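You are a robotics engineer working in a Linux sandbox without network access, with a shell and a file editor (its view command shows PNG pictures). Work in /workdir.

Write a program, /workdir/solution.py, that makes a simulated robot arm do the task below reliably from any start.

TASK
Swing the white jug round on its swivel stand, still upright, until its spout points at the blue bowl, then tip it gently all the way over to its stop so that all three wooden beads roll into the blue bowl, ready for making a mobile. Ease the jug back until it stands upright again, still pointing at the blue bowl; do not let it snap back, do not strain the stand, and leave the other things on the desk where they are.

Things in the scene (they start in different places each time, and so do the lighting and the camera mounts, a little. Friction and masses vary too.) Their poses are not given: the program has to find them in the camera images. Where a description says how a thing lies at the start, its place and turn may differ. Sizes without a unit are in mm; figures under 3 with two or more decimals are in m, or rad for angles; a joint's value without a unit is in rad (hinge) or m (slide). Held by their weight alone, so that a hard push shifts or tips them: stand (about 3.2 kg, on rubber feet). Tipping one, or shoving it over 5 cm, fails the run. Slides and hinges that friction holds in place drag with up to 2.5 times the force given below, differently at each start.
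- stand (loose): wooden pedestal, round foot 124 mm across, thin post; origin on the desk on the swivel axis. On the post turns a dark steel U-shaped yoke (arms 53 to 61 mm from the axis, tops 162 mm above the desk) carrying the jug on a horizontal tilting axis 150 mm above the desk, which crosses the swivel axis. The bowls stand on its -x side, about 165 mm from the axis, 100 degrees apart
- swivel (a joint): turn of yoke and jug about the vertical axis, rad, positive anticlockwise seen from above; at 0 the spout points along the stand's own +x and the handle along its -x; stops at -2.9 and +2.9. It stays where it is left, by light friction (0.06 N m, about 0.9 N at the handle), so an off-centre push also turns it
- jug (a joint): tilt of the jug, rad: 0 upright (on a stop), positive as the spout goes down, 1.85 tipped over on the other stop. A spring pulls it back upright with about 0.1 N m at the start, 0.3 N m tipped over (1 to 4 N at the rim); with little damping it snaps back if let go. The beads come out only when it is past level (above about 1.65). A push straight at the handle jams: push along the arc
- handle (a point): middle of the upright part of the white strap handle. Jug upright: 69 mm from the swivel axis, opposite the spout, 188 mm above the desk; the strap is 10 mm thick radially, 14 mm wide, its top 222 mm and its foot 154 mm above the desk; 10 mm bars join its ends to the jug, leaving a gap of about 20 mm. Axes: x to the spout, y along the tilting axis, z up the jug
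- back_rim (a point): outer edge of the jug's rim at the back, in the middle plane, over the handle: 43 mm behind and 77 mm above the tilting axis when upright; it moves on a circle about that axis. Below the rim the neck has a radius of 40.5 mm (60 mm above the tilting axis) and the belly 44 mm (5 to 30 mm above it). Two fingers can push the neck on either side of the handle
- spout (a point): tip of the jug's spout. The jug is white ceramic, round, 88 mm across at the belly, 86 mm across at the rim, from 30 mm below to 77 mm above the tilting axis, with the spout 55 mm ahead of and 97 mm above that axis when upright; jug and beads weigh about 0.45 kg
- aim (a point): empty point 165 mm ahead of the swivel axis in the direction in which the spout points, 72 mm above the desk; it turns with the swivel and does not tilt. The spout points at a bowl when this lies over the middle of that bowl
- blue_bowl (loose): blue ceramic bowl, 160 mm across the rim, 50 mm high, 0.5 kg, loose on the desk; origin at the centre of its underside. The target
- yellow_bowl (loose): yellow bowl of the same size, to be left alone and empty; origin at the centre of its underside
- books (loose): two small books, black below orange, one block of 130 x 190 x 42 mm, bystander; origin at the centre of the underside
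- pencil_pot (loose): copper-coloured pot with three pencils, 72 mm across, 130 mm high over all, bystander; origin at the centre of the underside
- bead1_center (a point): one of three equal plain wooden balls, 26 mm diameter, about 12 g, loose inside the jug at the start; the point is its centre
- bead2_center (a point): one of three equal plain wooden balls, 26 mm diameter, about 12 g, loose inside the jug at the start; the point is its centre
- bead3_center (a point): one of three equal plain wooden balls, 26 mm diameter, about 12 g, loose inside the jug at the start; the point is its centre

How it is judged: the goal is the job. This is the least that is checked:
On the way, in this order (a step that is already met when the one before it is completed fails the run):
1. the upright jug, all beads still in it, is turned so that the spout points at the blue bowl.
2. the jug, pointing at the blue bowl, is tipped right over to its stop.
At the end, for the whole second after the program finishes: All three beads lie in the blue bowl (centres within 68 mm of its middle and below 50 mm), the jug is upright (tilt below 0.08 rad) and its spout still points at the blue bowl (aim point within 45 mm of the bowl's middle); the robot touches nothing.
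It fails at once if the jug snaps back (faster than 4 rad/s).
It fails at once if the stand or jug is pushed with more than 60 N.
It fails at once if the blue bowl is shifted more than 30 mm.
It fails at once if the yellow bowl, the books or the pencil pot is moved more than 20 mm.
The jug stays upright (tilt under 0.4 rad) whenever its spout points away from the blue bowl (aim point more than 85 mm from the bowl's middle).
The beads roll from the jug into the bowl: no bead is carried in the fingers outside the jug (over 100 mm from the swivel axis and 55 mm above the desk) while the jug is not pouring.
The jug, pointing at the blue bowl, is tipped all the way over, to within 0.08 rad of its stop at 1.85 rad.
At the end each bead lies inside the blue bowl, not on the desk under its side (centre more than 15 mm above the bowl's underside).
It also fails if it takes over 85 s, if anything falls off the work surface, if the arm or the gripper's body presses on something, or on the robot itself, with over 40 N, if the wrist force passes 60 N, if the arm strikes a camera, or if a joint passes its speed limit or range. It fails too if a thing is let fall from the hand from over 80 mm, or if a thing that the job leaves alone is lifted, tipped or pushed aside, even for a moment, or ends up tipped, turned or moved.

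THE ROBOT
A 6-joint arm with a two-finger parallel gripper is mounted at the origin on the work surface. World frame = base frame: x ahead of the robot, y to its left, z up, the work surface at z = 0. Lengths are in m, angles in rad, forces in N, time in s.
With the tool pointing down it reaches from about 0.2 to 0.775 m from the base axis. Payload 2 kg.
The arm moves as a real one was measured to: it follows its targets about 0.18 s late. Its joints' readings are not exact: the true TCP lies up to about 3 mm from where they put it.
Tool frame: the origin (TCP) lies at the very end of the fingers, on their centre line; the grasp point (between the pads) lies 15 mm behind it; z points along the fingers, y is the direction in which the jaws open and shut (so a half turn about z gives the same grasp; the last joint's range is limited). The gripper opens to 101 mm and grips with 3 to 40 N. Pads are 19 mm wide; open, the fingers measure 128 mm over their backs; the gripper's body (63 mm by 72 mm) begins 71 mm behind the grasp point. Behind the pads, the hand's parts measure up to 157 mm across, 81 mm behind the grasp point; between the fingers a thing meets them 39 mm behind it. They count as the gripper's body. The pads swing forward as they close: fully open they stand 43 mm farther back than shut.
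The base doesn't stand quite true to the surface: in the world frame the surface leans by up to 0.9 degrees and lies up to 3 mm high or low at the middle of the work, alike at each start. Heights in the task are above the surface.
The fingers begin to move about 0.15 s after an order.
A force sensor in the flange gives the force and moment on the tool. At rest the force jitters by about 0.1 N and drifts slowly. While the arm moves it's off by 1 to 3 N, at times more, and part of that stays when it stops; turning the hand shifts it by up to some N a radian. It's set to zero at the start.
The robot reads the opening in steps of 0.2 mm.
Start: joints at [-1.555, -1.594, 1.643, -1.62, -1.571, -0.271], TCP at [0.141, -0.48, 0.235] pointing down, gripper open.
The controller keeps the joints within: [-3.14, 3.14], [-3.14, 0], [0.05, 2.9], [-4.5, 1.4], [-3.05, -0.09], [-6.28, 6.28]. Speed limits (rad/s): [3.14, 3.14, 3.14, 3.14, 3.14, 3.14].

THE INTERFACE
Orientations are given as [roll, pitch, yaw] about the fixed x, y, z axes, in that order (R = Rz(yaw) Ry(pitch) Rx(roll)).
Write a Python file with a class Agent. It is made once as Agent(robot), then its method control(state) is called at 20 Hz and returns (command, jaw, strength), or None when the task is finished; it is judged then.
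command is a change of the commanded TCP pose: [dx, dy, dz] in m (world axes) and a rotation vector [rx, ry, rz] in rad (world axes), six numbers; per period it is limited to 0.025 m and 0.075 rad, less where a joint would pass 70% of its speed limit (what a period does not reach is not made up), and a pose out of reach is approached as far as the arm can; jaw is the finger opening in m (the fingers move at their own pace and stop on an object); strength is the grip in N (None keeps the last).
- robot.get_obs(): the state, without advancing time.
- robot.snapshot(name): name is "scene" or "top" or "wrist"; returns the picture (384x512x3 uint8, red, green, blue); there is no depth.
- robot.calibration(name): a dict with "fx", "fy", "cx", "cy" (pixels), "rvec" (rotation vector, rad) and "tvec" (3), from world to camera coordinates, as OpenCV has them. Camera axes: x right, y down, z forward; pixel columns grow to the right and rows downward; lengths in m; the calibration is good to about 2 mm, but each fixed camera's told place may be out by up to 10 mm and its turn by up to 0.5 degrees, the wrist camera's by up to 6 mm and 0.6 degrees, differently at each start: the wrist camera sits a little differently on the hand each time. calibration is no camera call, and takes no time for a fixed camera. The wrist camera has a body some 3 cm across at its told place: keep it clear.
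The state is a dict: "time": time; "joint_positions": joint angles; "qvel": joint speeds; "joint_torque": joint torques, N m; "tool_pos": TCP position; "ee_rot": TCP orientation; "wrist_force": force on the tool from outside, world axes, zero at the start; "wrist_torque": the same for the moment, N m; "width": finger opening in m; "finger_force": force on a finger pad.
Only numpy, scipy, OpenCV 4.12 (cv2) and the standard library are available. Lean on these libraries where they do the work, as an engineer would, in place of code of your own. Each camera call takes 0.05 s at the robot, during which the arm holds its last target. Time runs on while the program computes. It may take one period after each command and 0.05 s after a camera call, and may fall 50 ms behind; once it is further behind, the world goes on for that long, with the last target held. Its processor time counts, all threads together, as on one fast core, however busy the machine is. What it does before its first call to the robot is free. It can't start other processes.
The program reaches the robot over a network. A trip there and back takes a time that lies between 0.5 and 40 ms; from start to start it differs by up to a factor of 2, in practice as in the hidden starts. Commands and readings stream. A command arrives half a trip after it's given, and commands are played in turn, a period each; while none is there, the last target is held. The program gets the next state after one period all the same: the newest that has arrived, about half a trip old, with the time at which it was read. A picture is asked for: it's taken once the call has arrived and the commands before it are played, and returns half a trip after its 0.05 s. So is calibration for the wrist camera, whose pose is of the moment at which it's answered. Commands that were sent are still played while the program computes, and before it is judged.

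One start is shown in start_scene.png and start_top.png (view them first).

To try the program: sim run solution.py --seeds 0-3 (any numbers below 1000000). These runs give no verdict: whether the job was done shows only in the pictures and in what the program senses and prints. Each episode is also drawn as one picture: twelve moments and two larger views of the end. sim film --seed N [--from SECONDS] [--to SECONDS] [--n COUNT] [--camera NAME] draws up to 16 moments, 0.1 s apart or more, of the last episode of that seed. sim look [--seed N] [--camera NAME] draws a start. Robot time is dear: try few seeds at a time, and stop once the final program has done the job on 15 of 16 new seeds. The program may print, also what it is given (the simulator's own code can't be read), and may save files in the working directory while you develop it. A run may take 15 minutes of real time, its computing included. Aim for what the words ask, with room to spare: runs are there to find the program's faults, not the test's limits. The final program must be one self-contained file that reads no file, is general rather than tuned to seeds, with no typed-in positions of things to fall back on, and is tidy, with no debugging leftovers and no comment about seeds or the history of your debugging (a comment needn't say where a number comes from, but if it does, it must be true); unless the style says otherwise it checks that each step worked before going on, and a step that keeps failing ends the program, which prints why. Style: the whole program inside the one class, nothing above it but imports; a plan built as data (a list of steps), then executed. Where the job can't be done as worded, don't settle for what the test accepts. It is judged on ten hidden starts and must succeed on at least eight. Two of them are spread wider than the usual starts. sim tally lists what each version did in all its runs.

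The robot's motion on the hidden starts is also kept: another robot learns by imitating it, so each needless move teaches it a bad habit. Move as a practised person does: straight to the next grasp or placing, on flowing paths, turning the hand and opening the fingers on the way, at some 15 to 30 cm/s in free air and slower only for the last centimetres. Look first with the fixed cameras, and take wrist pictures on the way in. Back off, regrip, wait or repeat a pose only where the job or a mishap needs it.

View /workdir/start_scene.png

View /workdir/start_top.png

```bash
cd /workdir; ls -la; sim --help; sim run --help; sim look --help; sim film --help; nproc; python3 -c "import numpy,scipy,cv2;print(numpy.__version__,scipy.__version__,cv2.__version__)"; pip list 2>/dev/null
```

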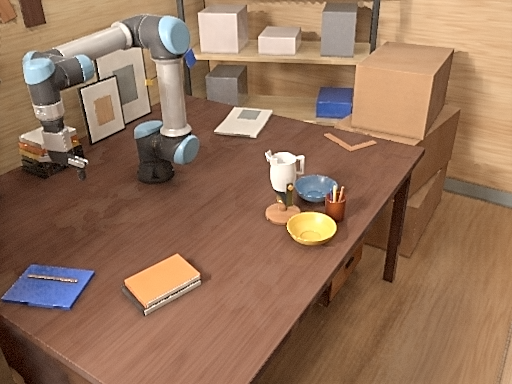

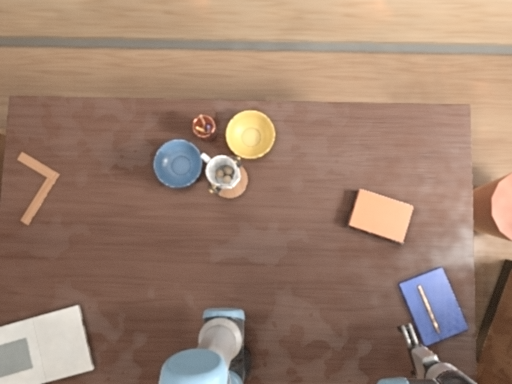

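```text
total 540
drwxr-xr-x  3 agent agent   4096 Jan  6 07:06 .
drwxr-xr-x 23 root  root    4096 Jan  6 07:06 ..
drwxr-xr-x  2 agent agent   4096 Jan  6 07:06 pics
-rw-r--r--  1 agent agent 302070 Jan  1  1970 start_scene.png
-rw-r--r--  1 agent agent 236373 Jan  1  1970 start_top.png
usage: sim [-h] {run,look,film,tally} ...

positional arguments:
  {run,look,film,tally}

options:
  -h, --help            show this help message and exit
usage: sim run [-h] [--seeds SEEDS] [--film] program

positional arguments:
  program

options:
  -h, --help     show this help message and exit
  --seeds SEEDS
  --film
usage: sim look [-h] [--seed SEED] [--camera CAMERA]

options:
  -h, --help       show this help message and exit
  --seed SEED
  --camera CAMERA
usage: sim film [-h] [--seed SEED] [--from START] [--to STOP] [--n N]
                [--camera CAMERA]

options:
  -h, --help       show this help message and exit
  --seed SEED
  --from START
  --to STOP
  --n N
  --camera CAMERA
4
2.3.5 1.16.1 4.12.0
```

```bash
cd /workdir; for s in 0 1 2 3 4 5 6 7; do sim look --seed $s --camera top; sim look --seed $s --camera scene; done; sim look --seed 0 --camera wrist; ls pics
```

```text
picture: /workdir/pics/look_1.png
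picture: /workdir/pics/look_2.png
picture: /workdir/pics/look_3.png
picture: /workdir/pics/look_4.png
picture: /workdir/pics/look_5.png
picture: /workdir/pics/look_6.png
picture: /workdir/pics/look_7.png
picture: /workdir/pics/look_8.png
picture: /workdir/pics/look_9.png
picture: /workdir/pics/look_10.png
picture: /workdir/pics/look_11.png
picture: /workdir/pics/look_12.png
picture: /workdir/pics/look_13.png
picture: /workdir/pics/look_14.png
picture: /workdir/pics/look_15.png
picture: /workdir/pics/look_16.png
picture: /workdir/pics/look_17.png
look_1.png
look_10.png
look_11.png
look_12.png
look_13.png
look_14.png
look_15.png
look_16.png
look_17.png
look_2.png
look_3.png
look_4.png
look_5.png
look_6.png
look_7.png
look_8.png
look_9.png
```

```bash
cd /workdir; python3 -c "
import cv2,numpy as np
t=[cv2.imread(f'pics/look_{2*i+1}.png') for i in range(8)]
s=[cv2.imread(f'pics/look_{2*i+2}.png') for i in range(8)]
print(t[0].shape)
cv2.imwrite('m_top.png',np.vstack([np.hstack(t[i:i+3] if i<6 else t[6:]+[cv2.imread('pics/look_17.png')]) for i in (0,3,6)]))
cv2.imwrite('m_sc.png',np.vstack([np.hstack(s[i:i+3] if i<6 else s[6:]+[s[0]*0]) for i in (0,3,6)]))
"
```

View /workdir/m_top.png

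View /workdir/m_sc.png

```text
(384, 512, 3)
```

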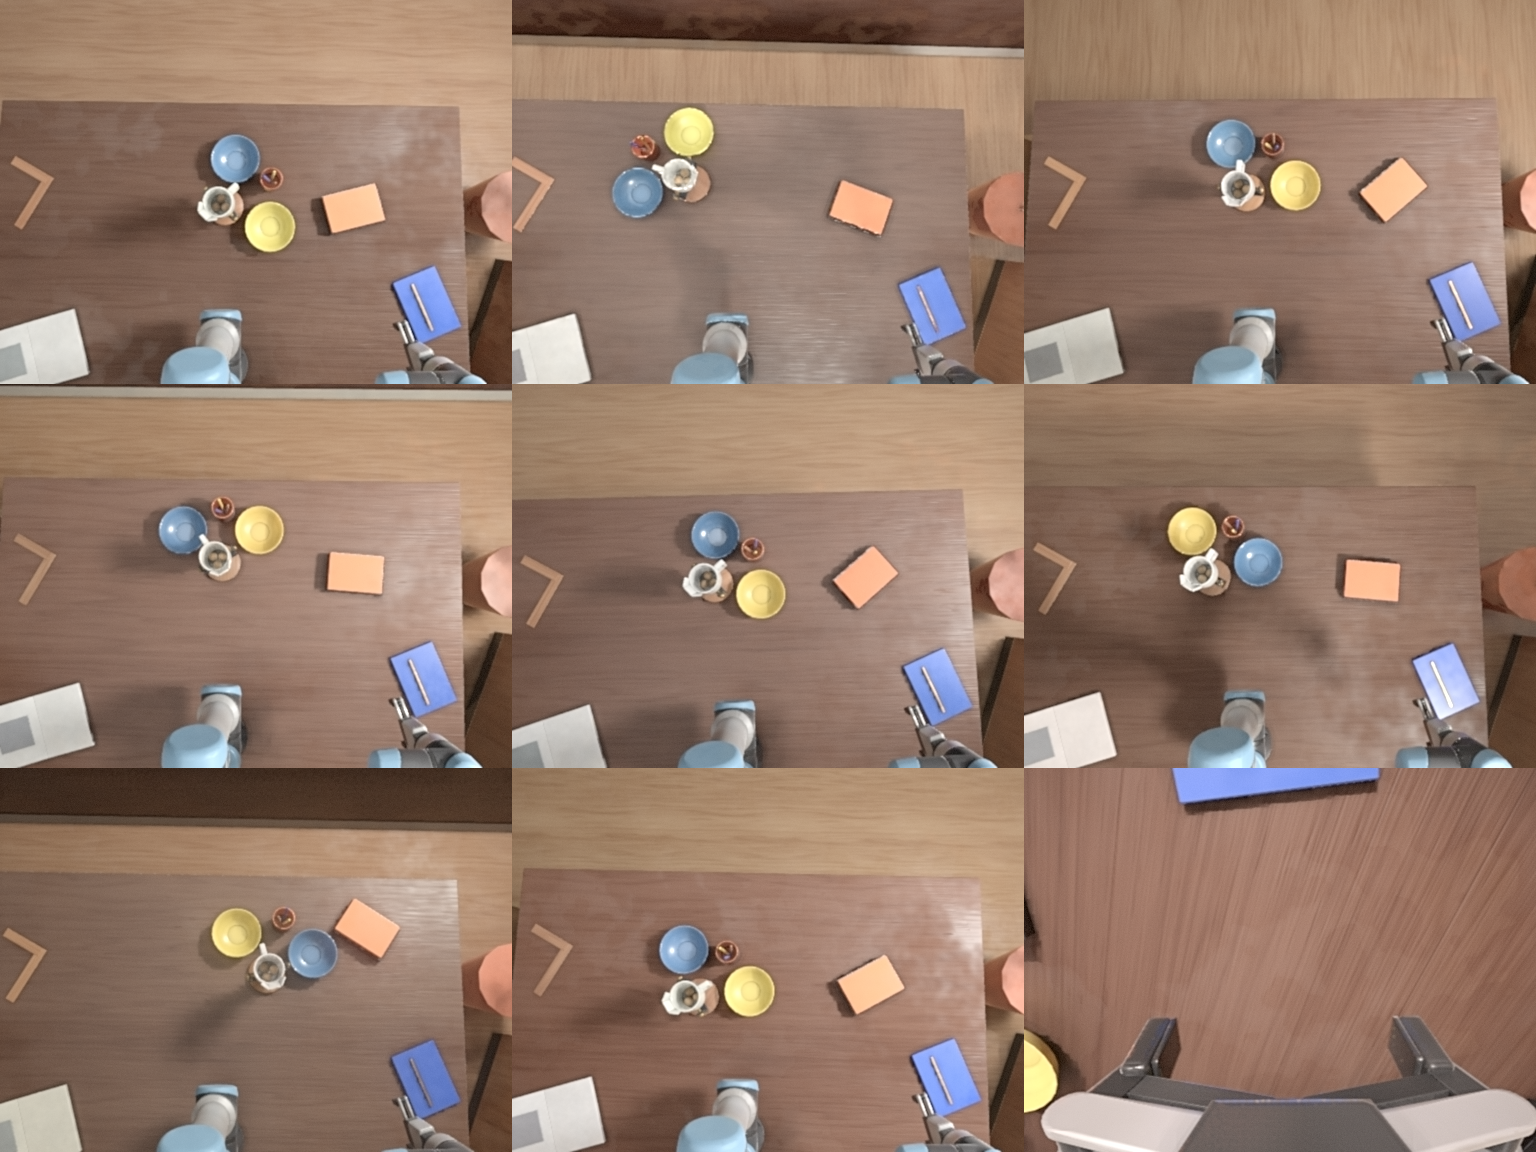

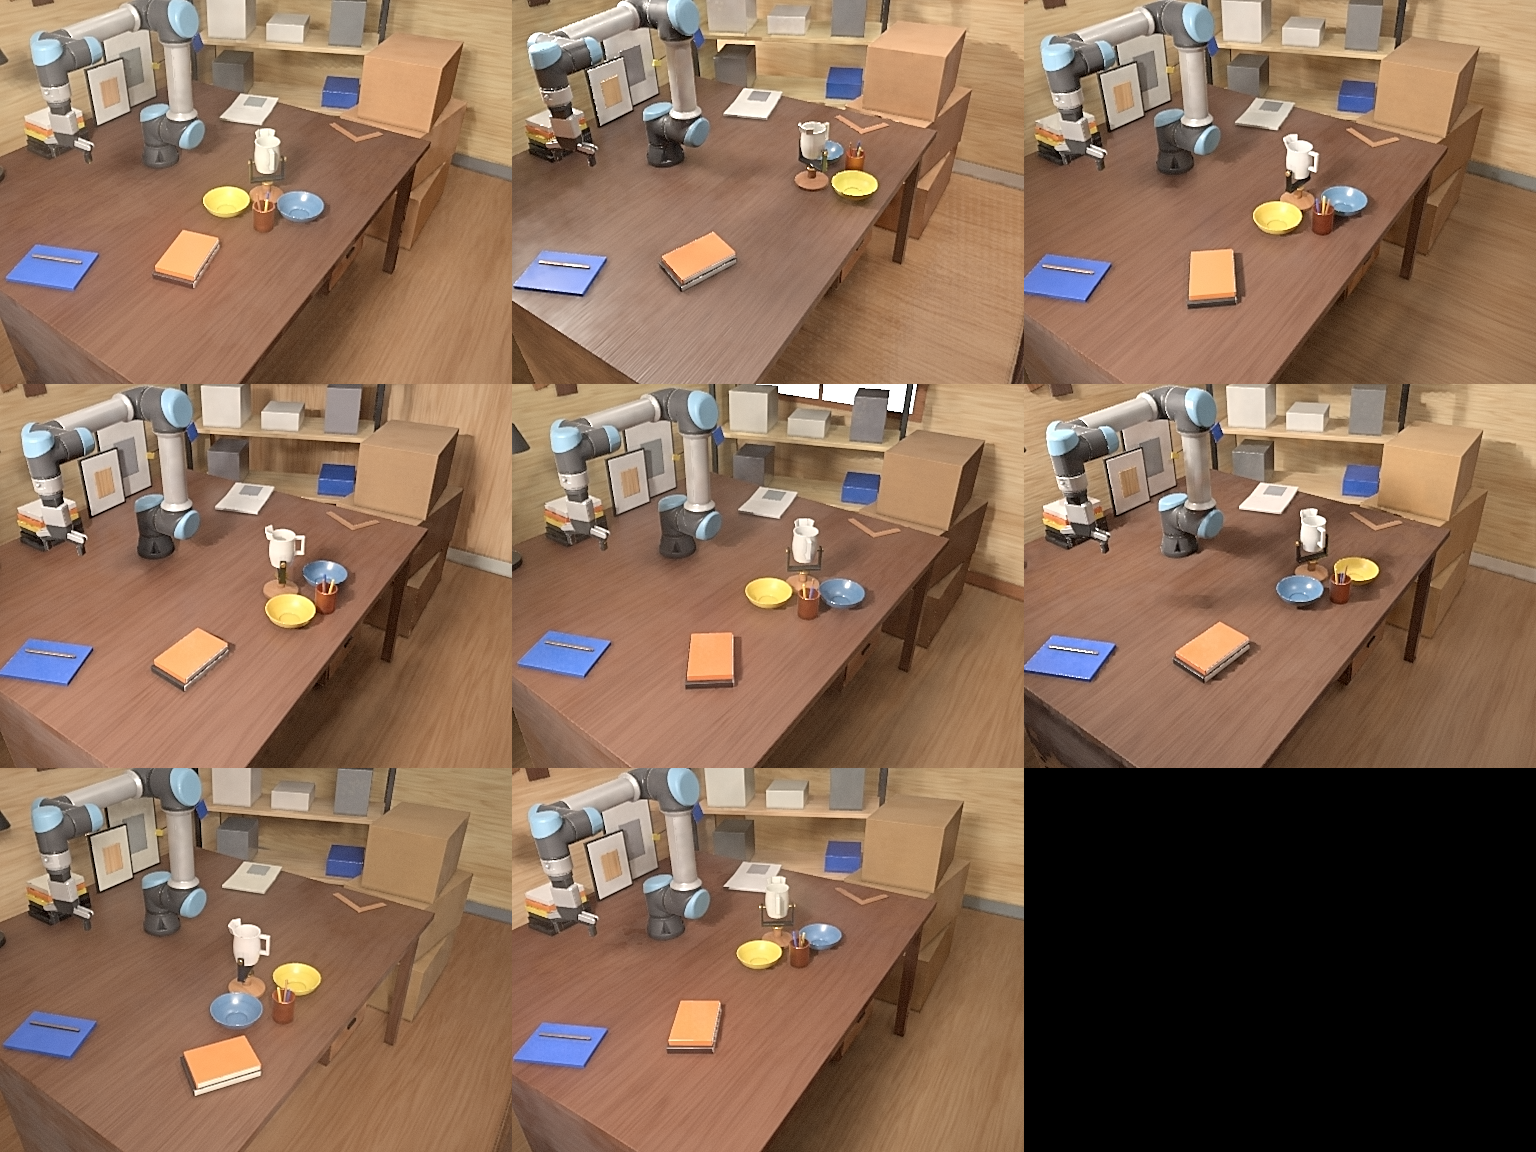

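```bash
cd /workdir; mkdir -p dev; cat > dev/probe0.py <<'E'
import numpy as np, pickle, os, time
class Agent:
    def __init__(s, robot):
        s.r=robot; s.k=0
        s.d={'st':robot.get_obs()}
        for n in ('top','scene','wrist'):
            s.d[n]=(robot.snapshot(n),robot.calibration(n)); print(n,s.d[n][1],robot.get_obs()['time'])
        print(s.d['st'])
        s.d['fing']=[]
    def control(s,st):
        s.k+=1
        W=[0.06,0.04,0.02,0.0]
        i=(s.k-1)//20
        if s.k%20==0:
            s.d['fing'].append((st['width'],s.r.snapshot('wrist')))
        if s.k<25: print(round(st['time'],3),st['width'])
        if i>=len(W):
            n=len([f for f in os.listdir('/workdir/dev') if f.startswith('p0_')])
            pickle.dump(s.d,open(f'/workdir/dev/p0_{n}.pkl','wb')); return None
        return np.zeros(6),W[i],5
E
sim run dev/probe0.py --seeds 0-1; ls dev
```

```text
seed 0: ran (6.02 s)
  peaks (forces smoothed over 0.04 s; joint_speed as a share of its limit): {'wrist_N': 0.21, 'joint_speed': 0.0}
  printed:
    top {'fx': 384.7603261785455, 'fy': 384.7603261785455, 'cx': 258.38595566742885, 'cy': 188.61236667556, 'rvec': array([ 2.18627068, -2.16690268,  0.12286921]), 'tvec': array([-0.10834984,  0.57249676,  1.25978981])} 0.075
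    scene {'fx': 476.63384957826327, 'fy': 476.63384957826327, 'cx': 256.7603312116764, 'cy': 179.1793638082984, 'rvec': array([ 2.05835155,  0.62362916, -0.34777891]), 'tvec': array([-0.39882838, -0.06874521,  1.97749246])} 0.1667
    wrist {'fx': 326.9377366687885, 'fy': 326.9377366687885, 'cx': 250.8510485815797, 'cy': 188.42944524857, 'rvec': array([-0.42997081,  2.98004225,  0.65360881]), 'tvec': array([0.00283875, 0.37168874, 0.61908849])} 0.2917
    {'time': 0.0, 'joint_positions': array([-1.555308, -1.5939  ,  1.643412, -1.6203  , -1.5708  , -0.27132 ]), 'qvel': array([ 1.40590815e-03, -8.66691789e-04, -2.76525091e-03, -1.12497859e-03,
           -2.00829704e-03, -1.08539284e-05]), 'joint_torque': array([ 2.06432768e-01, -2.21791518e+01, -2.24674672e+01, -2.39197693e+00,
           -1.69310798e-02,  6.53706855e-03]), 'tool_pos': array([ 0.14144311, -0.47956554,  0.23498797]), 'ee_rot': array([ 3.14159135e+00,  9.00661524e-06, -1.28398800e+00]), 'wrist_force': array([0., 0., 0.]), 'wrist_torque': array([-3.16337642e-05, -4.45097168e-04,  2.69243906e-04]), 'finger_force': 0.0, 'width': 0.10089000000000001}
    0.292 0.10089000000000001
    0.342 0.10089000000000001
    0.392 0.10089000000000001
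    0.442 0.10089000000000001
    0.492 0.10051
    0.542 0.09785
    0.592 0.09405000000000001
    0.642 0.08949
    0.692 0.08417000000000001
    0.742 0.07790000000000001
    0.792 0.07087
    0.842 0.06327
    0.892 0.06004
    0.942 0.06004
    0.992 0.06004
    1.042 0.06004
    1.092 0.06004
    1.142 0.06004
    1.192 0.06004
    1.242 0.06004
    1.383 0.06004
    1.433 0.06004
    1.483 0.06004
    1.533 0.06004
seed 1: ran (5.91 s)
  peaks (forces smoothed over 0.04 s; joint_speed as a share of its limit): {'wrist_N': 0.2, 'joint_speed': 0.0}
  printed:
    top {'fx': 384.7603261785455, 'fy': 384.7603261785455, 'cx': 258.38595566742885, 'cy': 188.61236667556, 'rvec': array([ 2.20329814, -2.16764266,  0.15287826]), 'tvec': array([-0.11937265,  0.56857663,  1.23473003])} 0.0667
    scene {'fx': 476.63384957826327, 'fy': 476.63384957826327, 'cx': 256.7603312116764, 'cy': 179.1793638082984, 'rvec': array([ 2.09256644,  0.59348984, -0.34724509]), 'tvec': array([-0.42352356, -0.09199361,  1.94703695])} 0.15
    wrist {'fx': 326.9377366687885, 'fy': 326.9377366687885, 'cx': 250.8510485815797, 'cy': 188.42944524857, 'rvec': array([-0.42997082,  2.98004219,  0.65360868]), 'tvec': array([0.00284806, 0.37168974, 0.61908853])} 0.2583
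    {'time': 0.0, 'joint_positions': array([-1.555296, -1.5939  ,  1.6434  , -1.6203  , -1.5708  , -0.271296]), 'qvel': array([-5.25732825e-04,  4.94980381e-04, -2.35326519e-03, -7.86823653e-05,
            3.36685684e-03,  2.42643339e-03]), 'joint_torque': array([ 2.09944551e-01, -2.22003876e+01, -2.24594521e+01, -2.38957195e+00,
            9.64181338e-04,  1.51399748e-02]), 'tool_pos': array([ 0.14144893, -0.47956808,  0.23499387]), 'ee_rot': array([ 3.14158813e+00, -2.55450898e-06, -1.28400000e+00]), 'wrist_force': array([0., 0., 0.]), 'wrist_torque': array([0.00515893, 0.00343909, 0.00194394]), 'finger_force': 0.0, 'width': 0.10089000000000001}
    0.258 0.10089000000000001
    0.308 0.10089000000000001
    0.358 0.10089000000000001
    0.408 0.10089000000000001
    0.458 0.09975
    0.508 0.09671
    0.558 0.09272000000000001
    0.608 0.08778000000000001
    0.658 0.08208
    0.708 0.07562
    0.758 0.0684
    0.808 0.06099
    0.858 0.06004
    0.908 0.06004
    0.958 0.06004
    1.008 0.06004
    1.058 0.06004
    1.108 0.06004
    1.158 0.06004
    1.208 0.06004
    1.342 0.06004
    1.392 0.06004
    1.442 0.06004
    1.492 0.06004
seed 0 drawn, picture: /workdir/pics/film_2_0.png
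seed 1 drawn, picture: /workdir/pics/film_2_1.png
2 run
p0_0.pkl
p0_1.pkl
probe0.py
```

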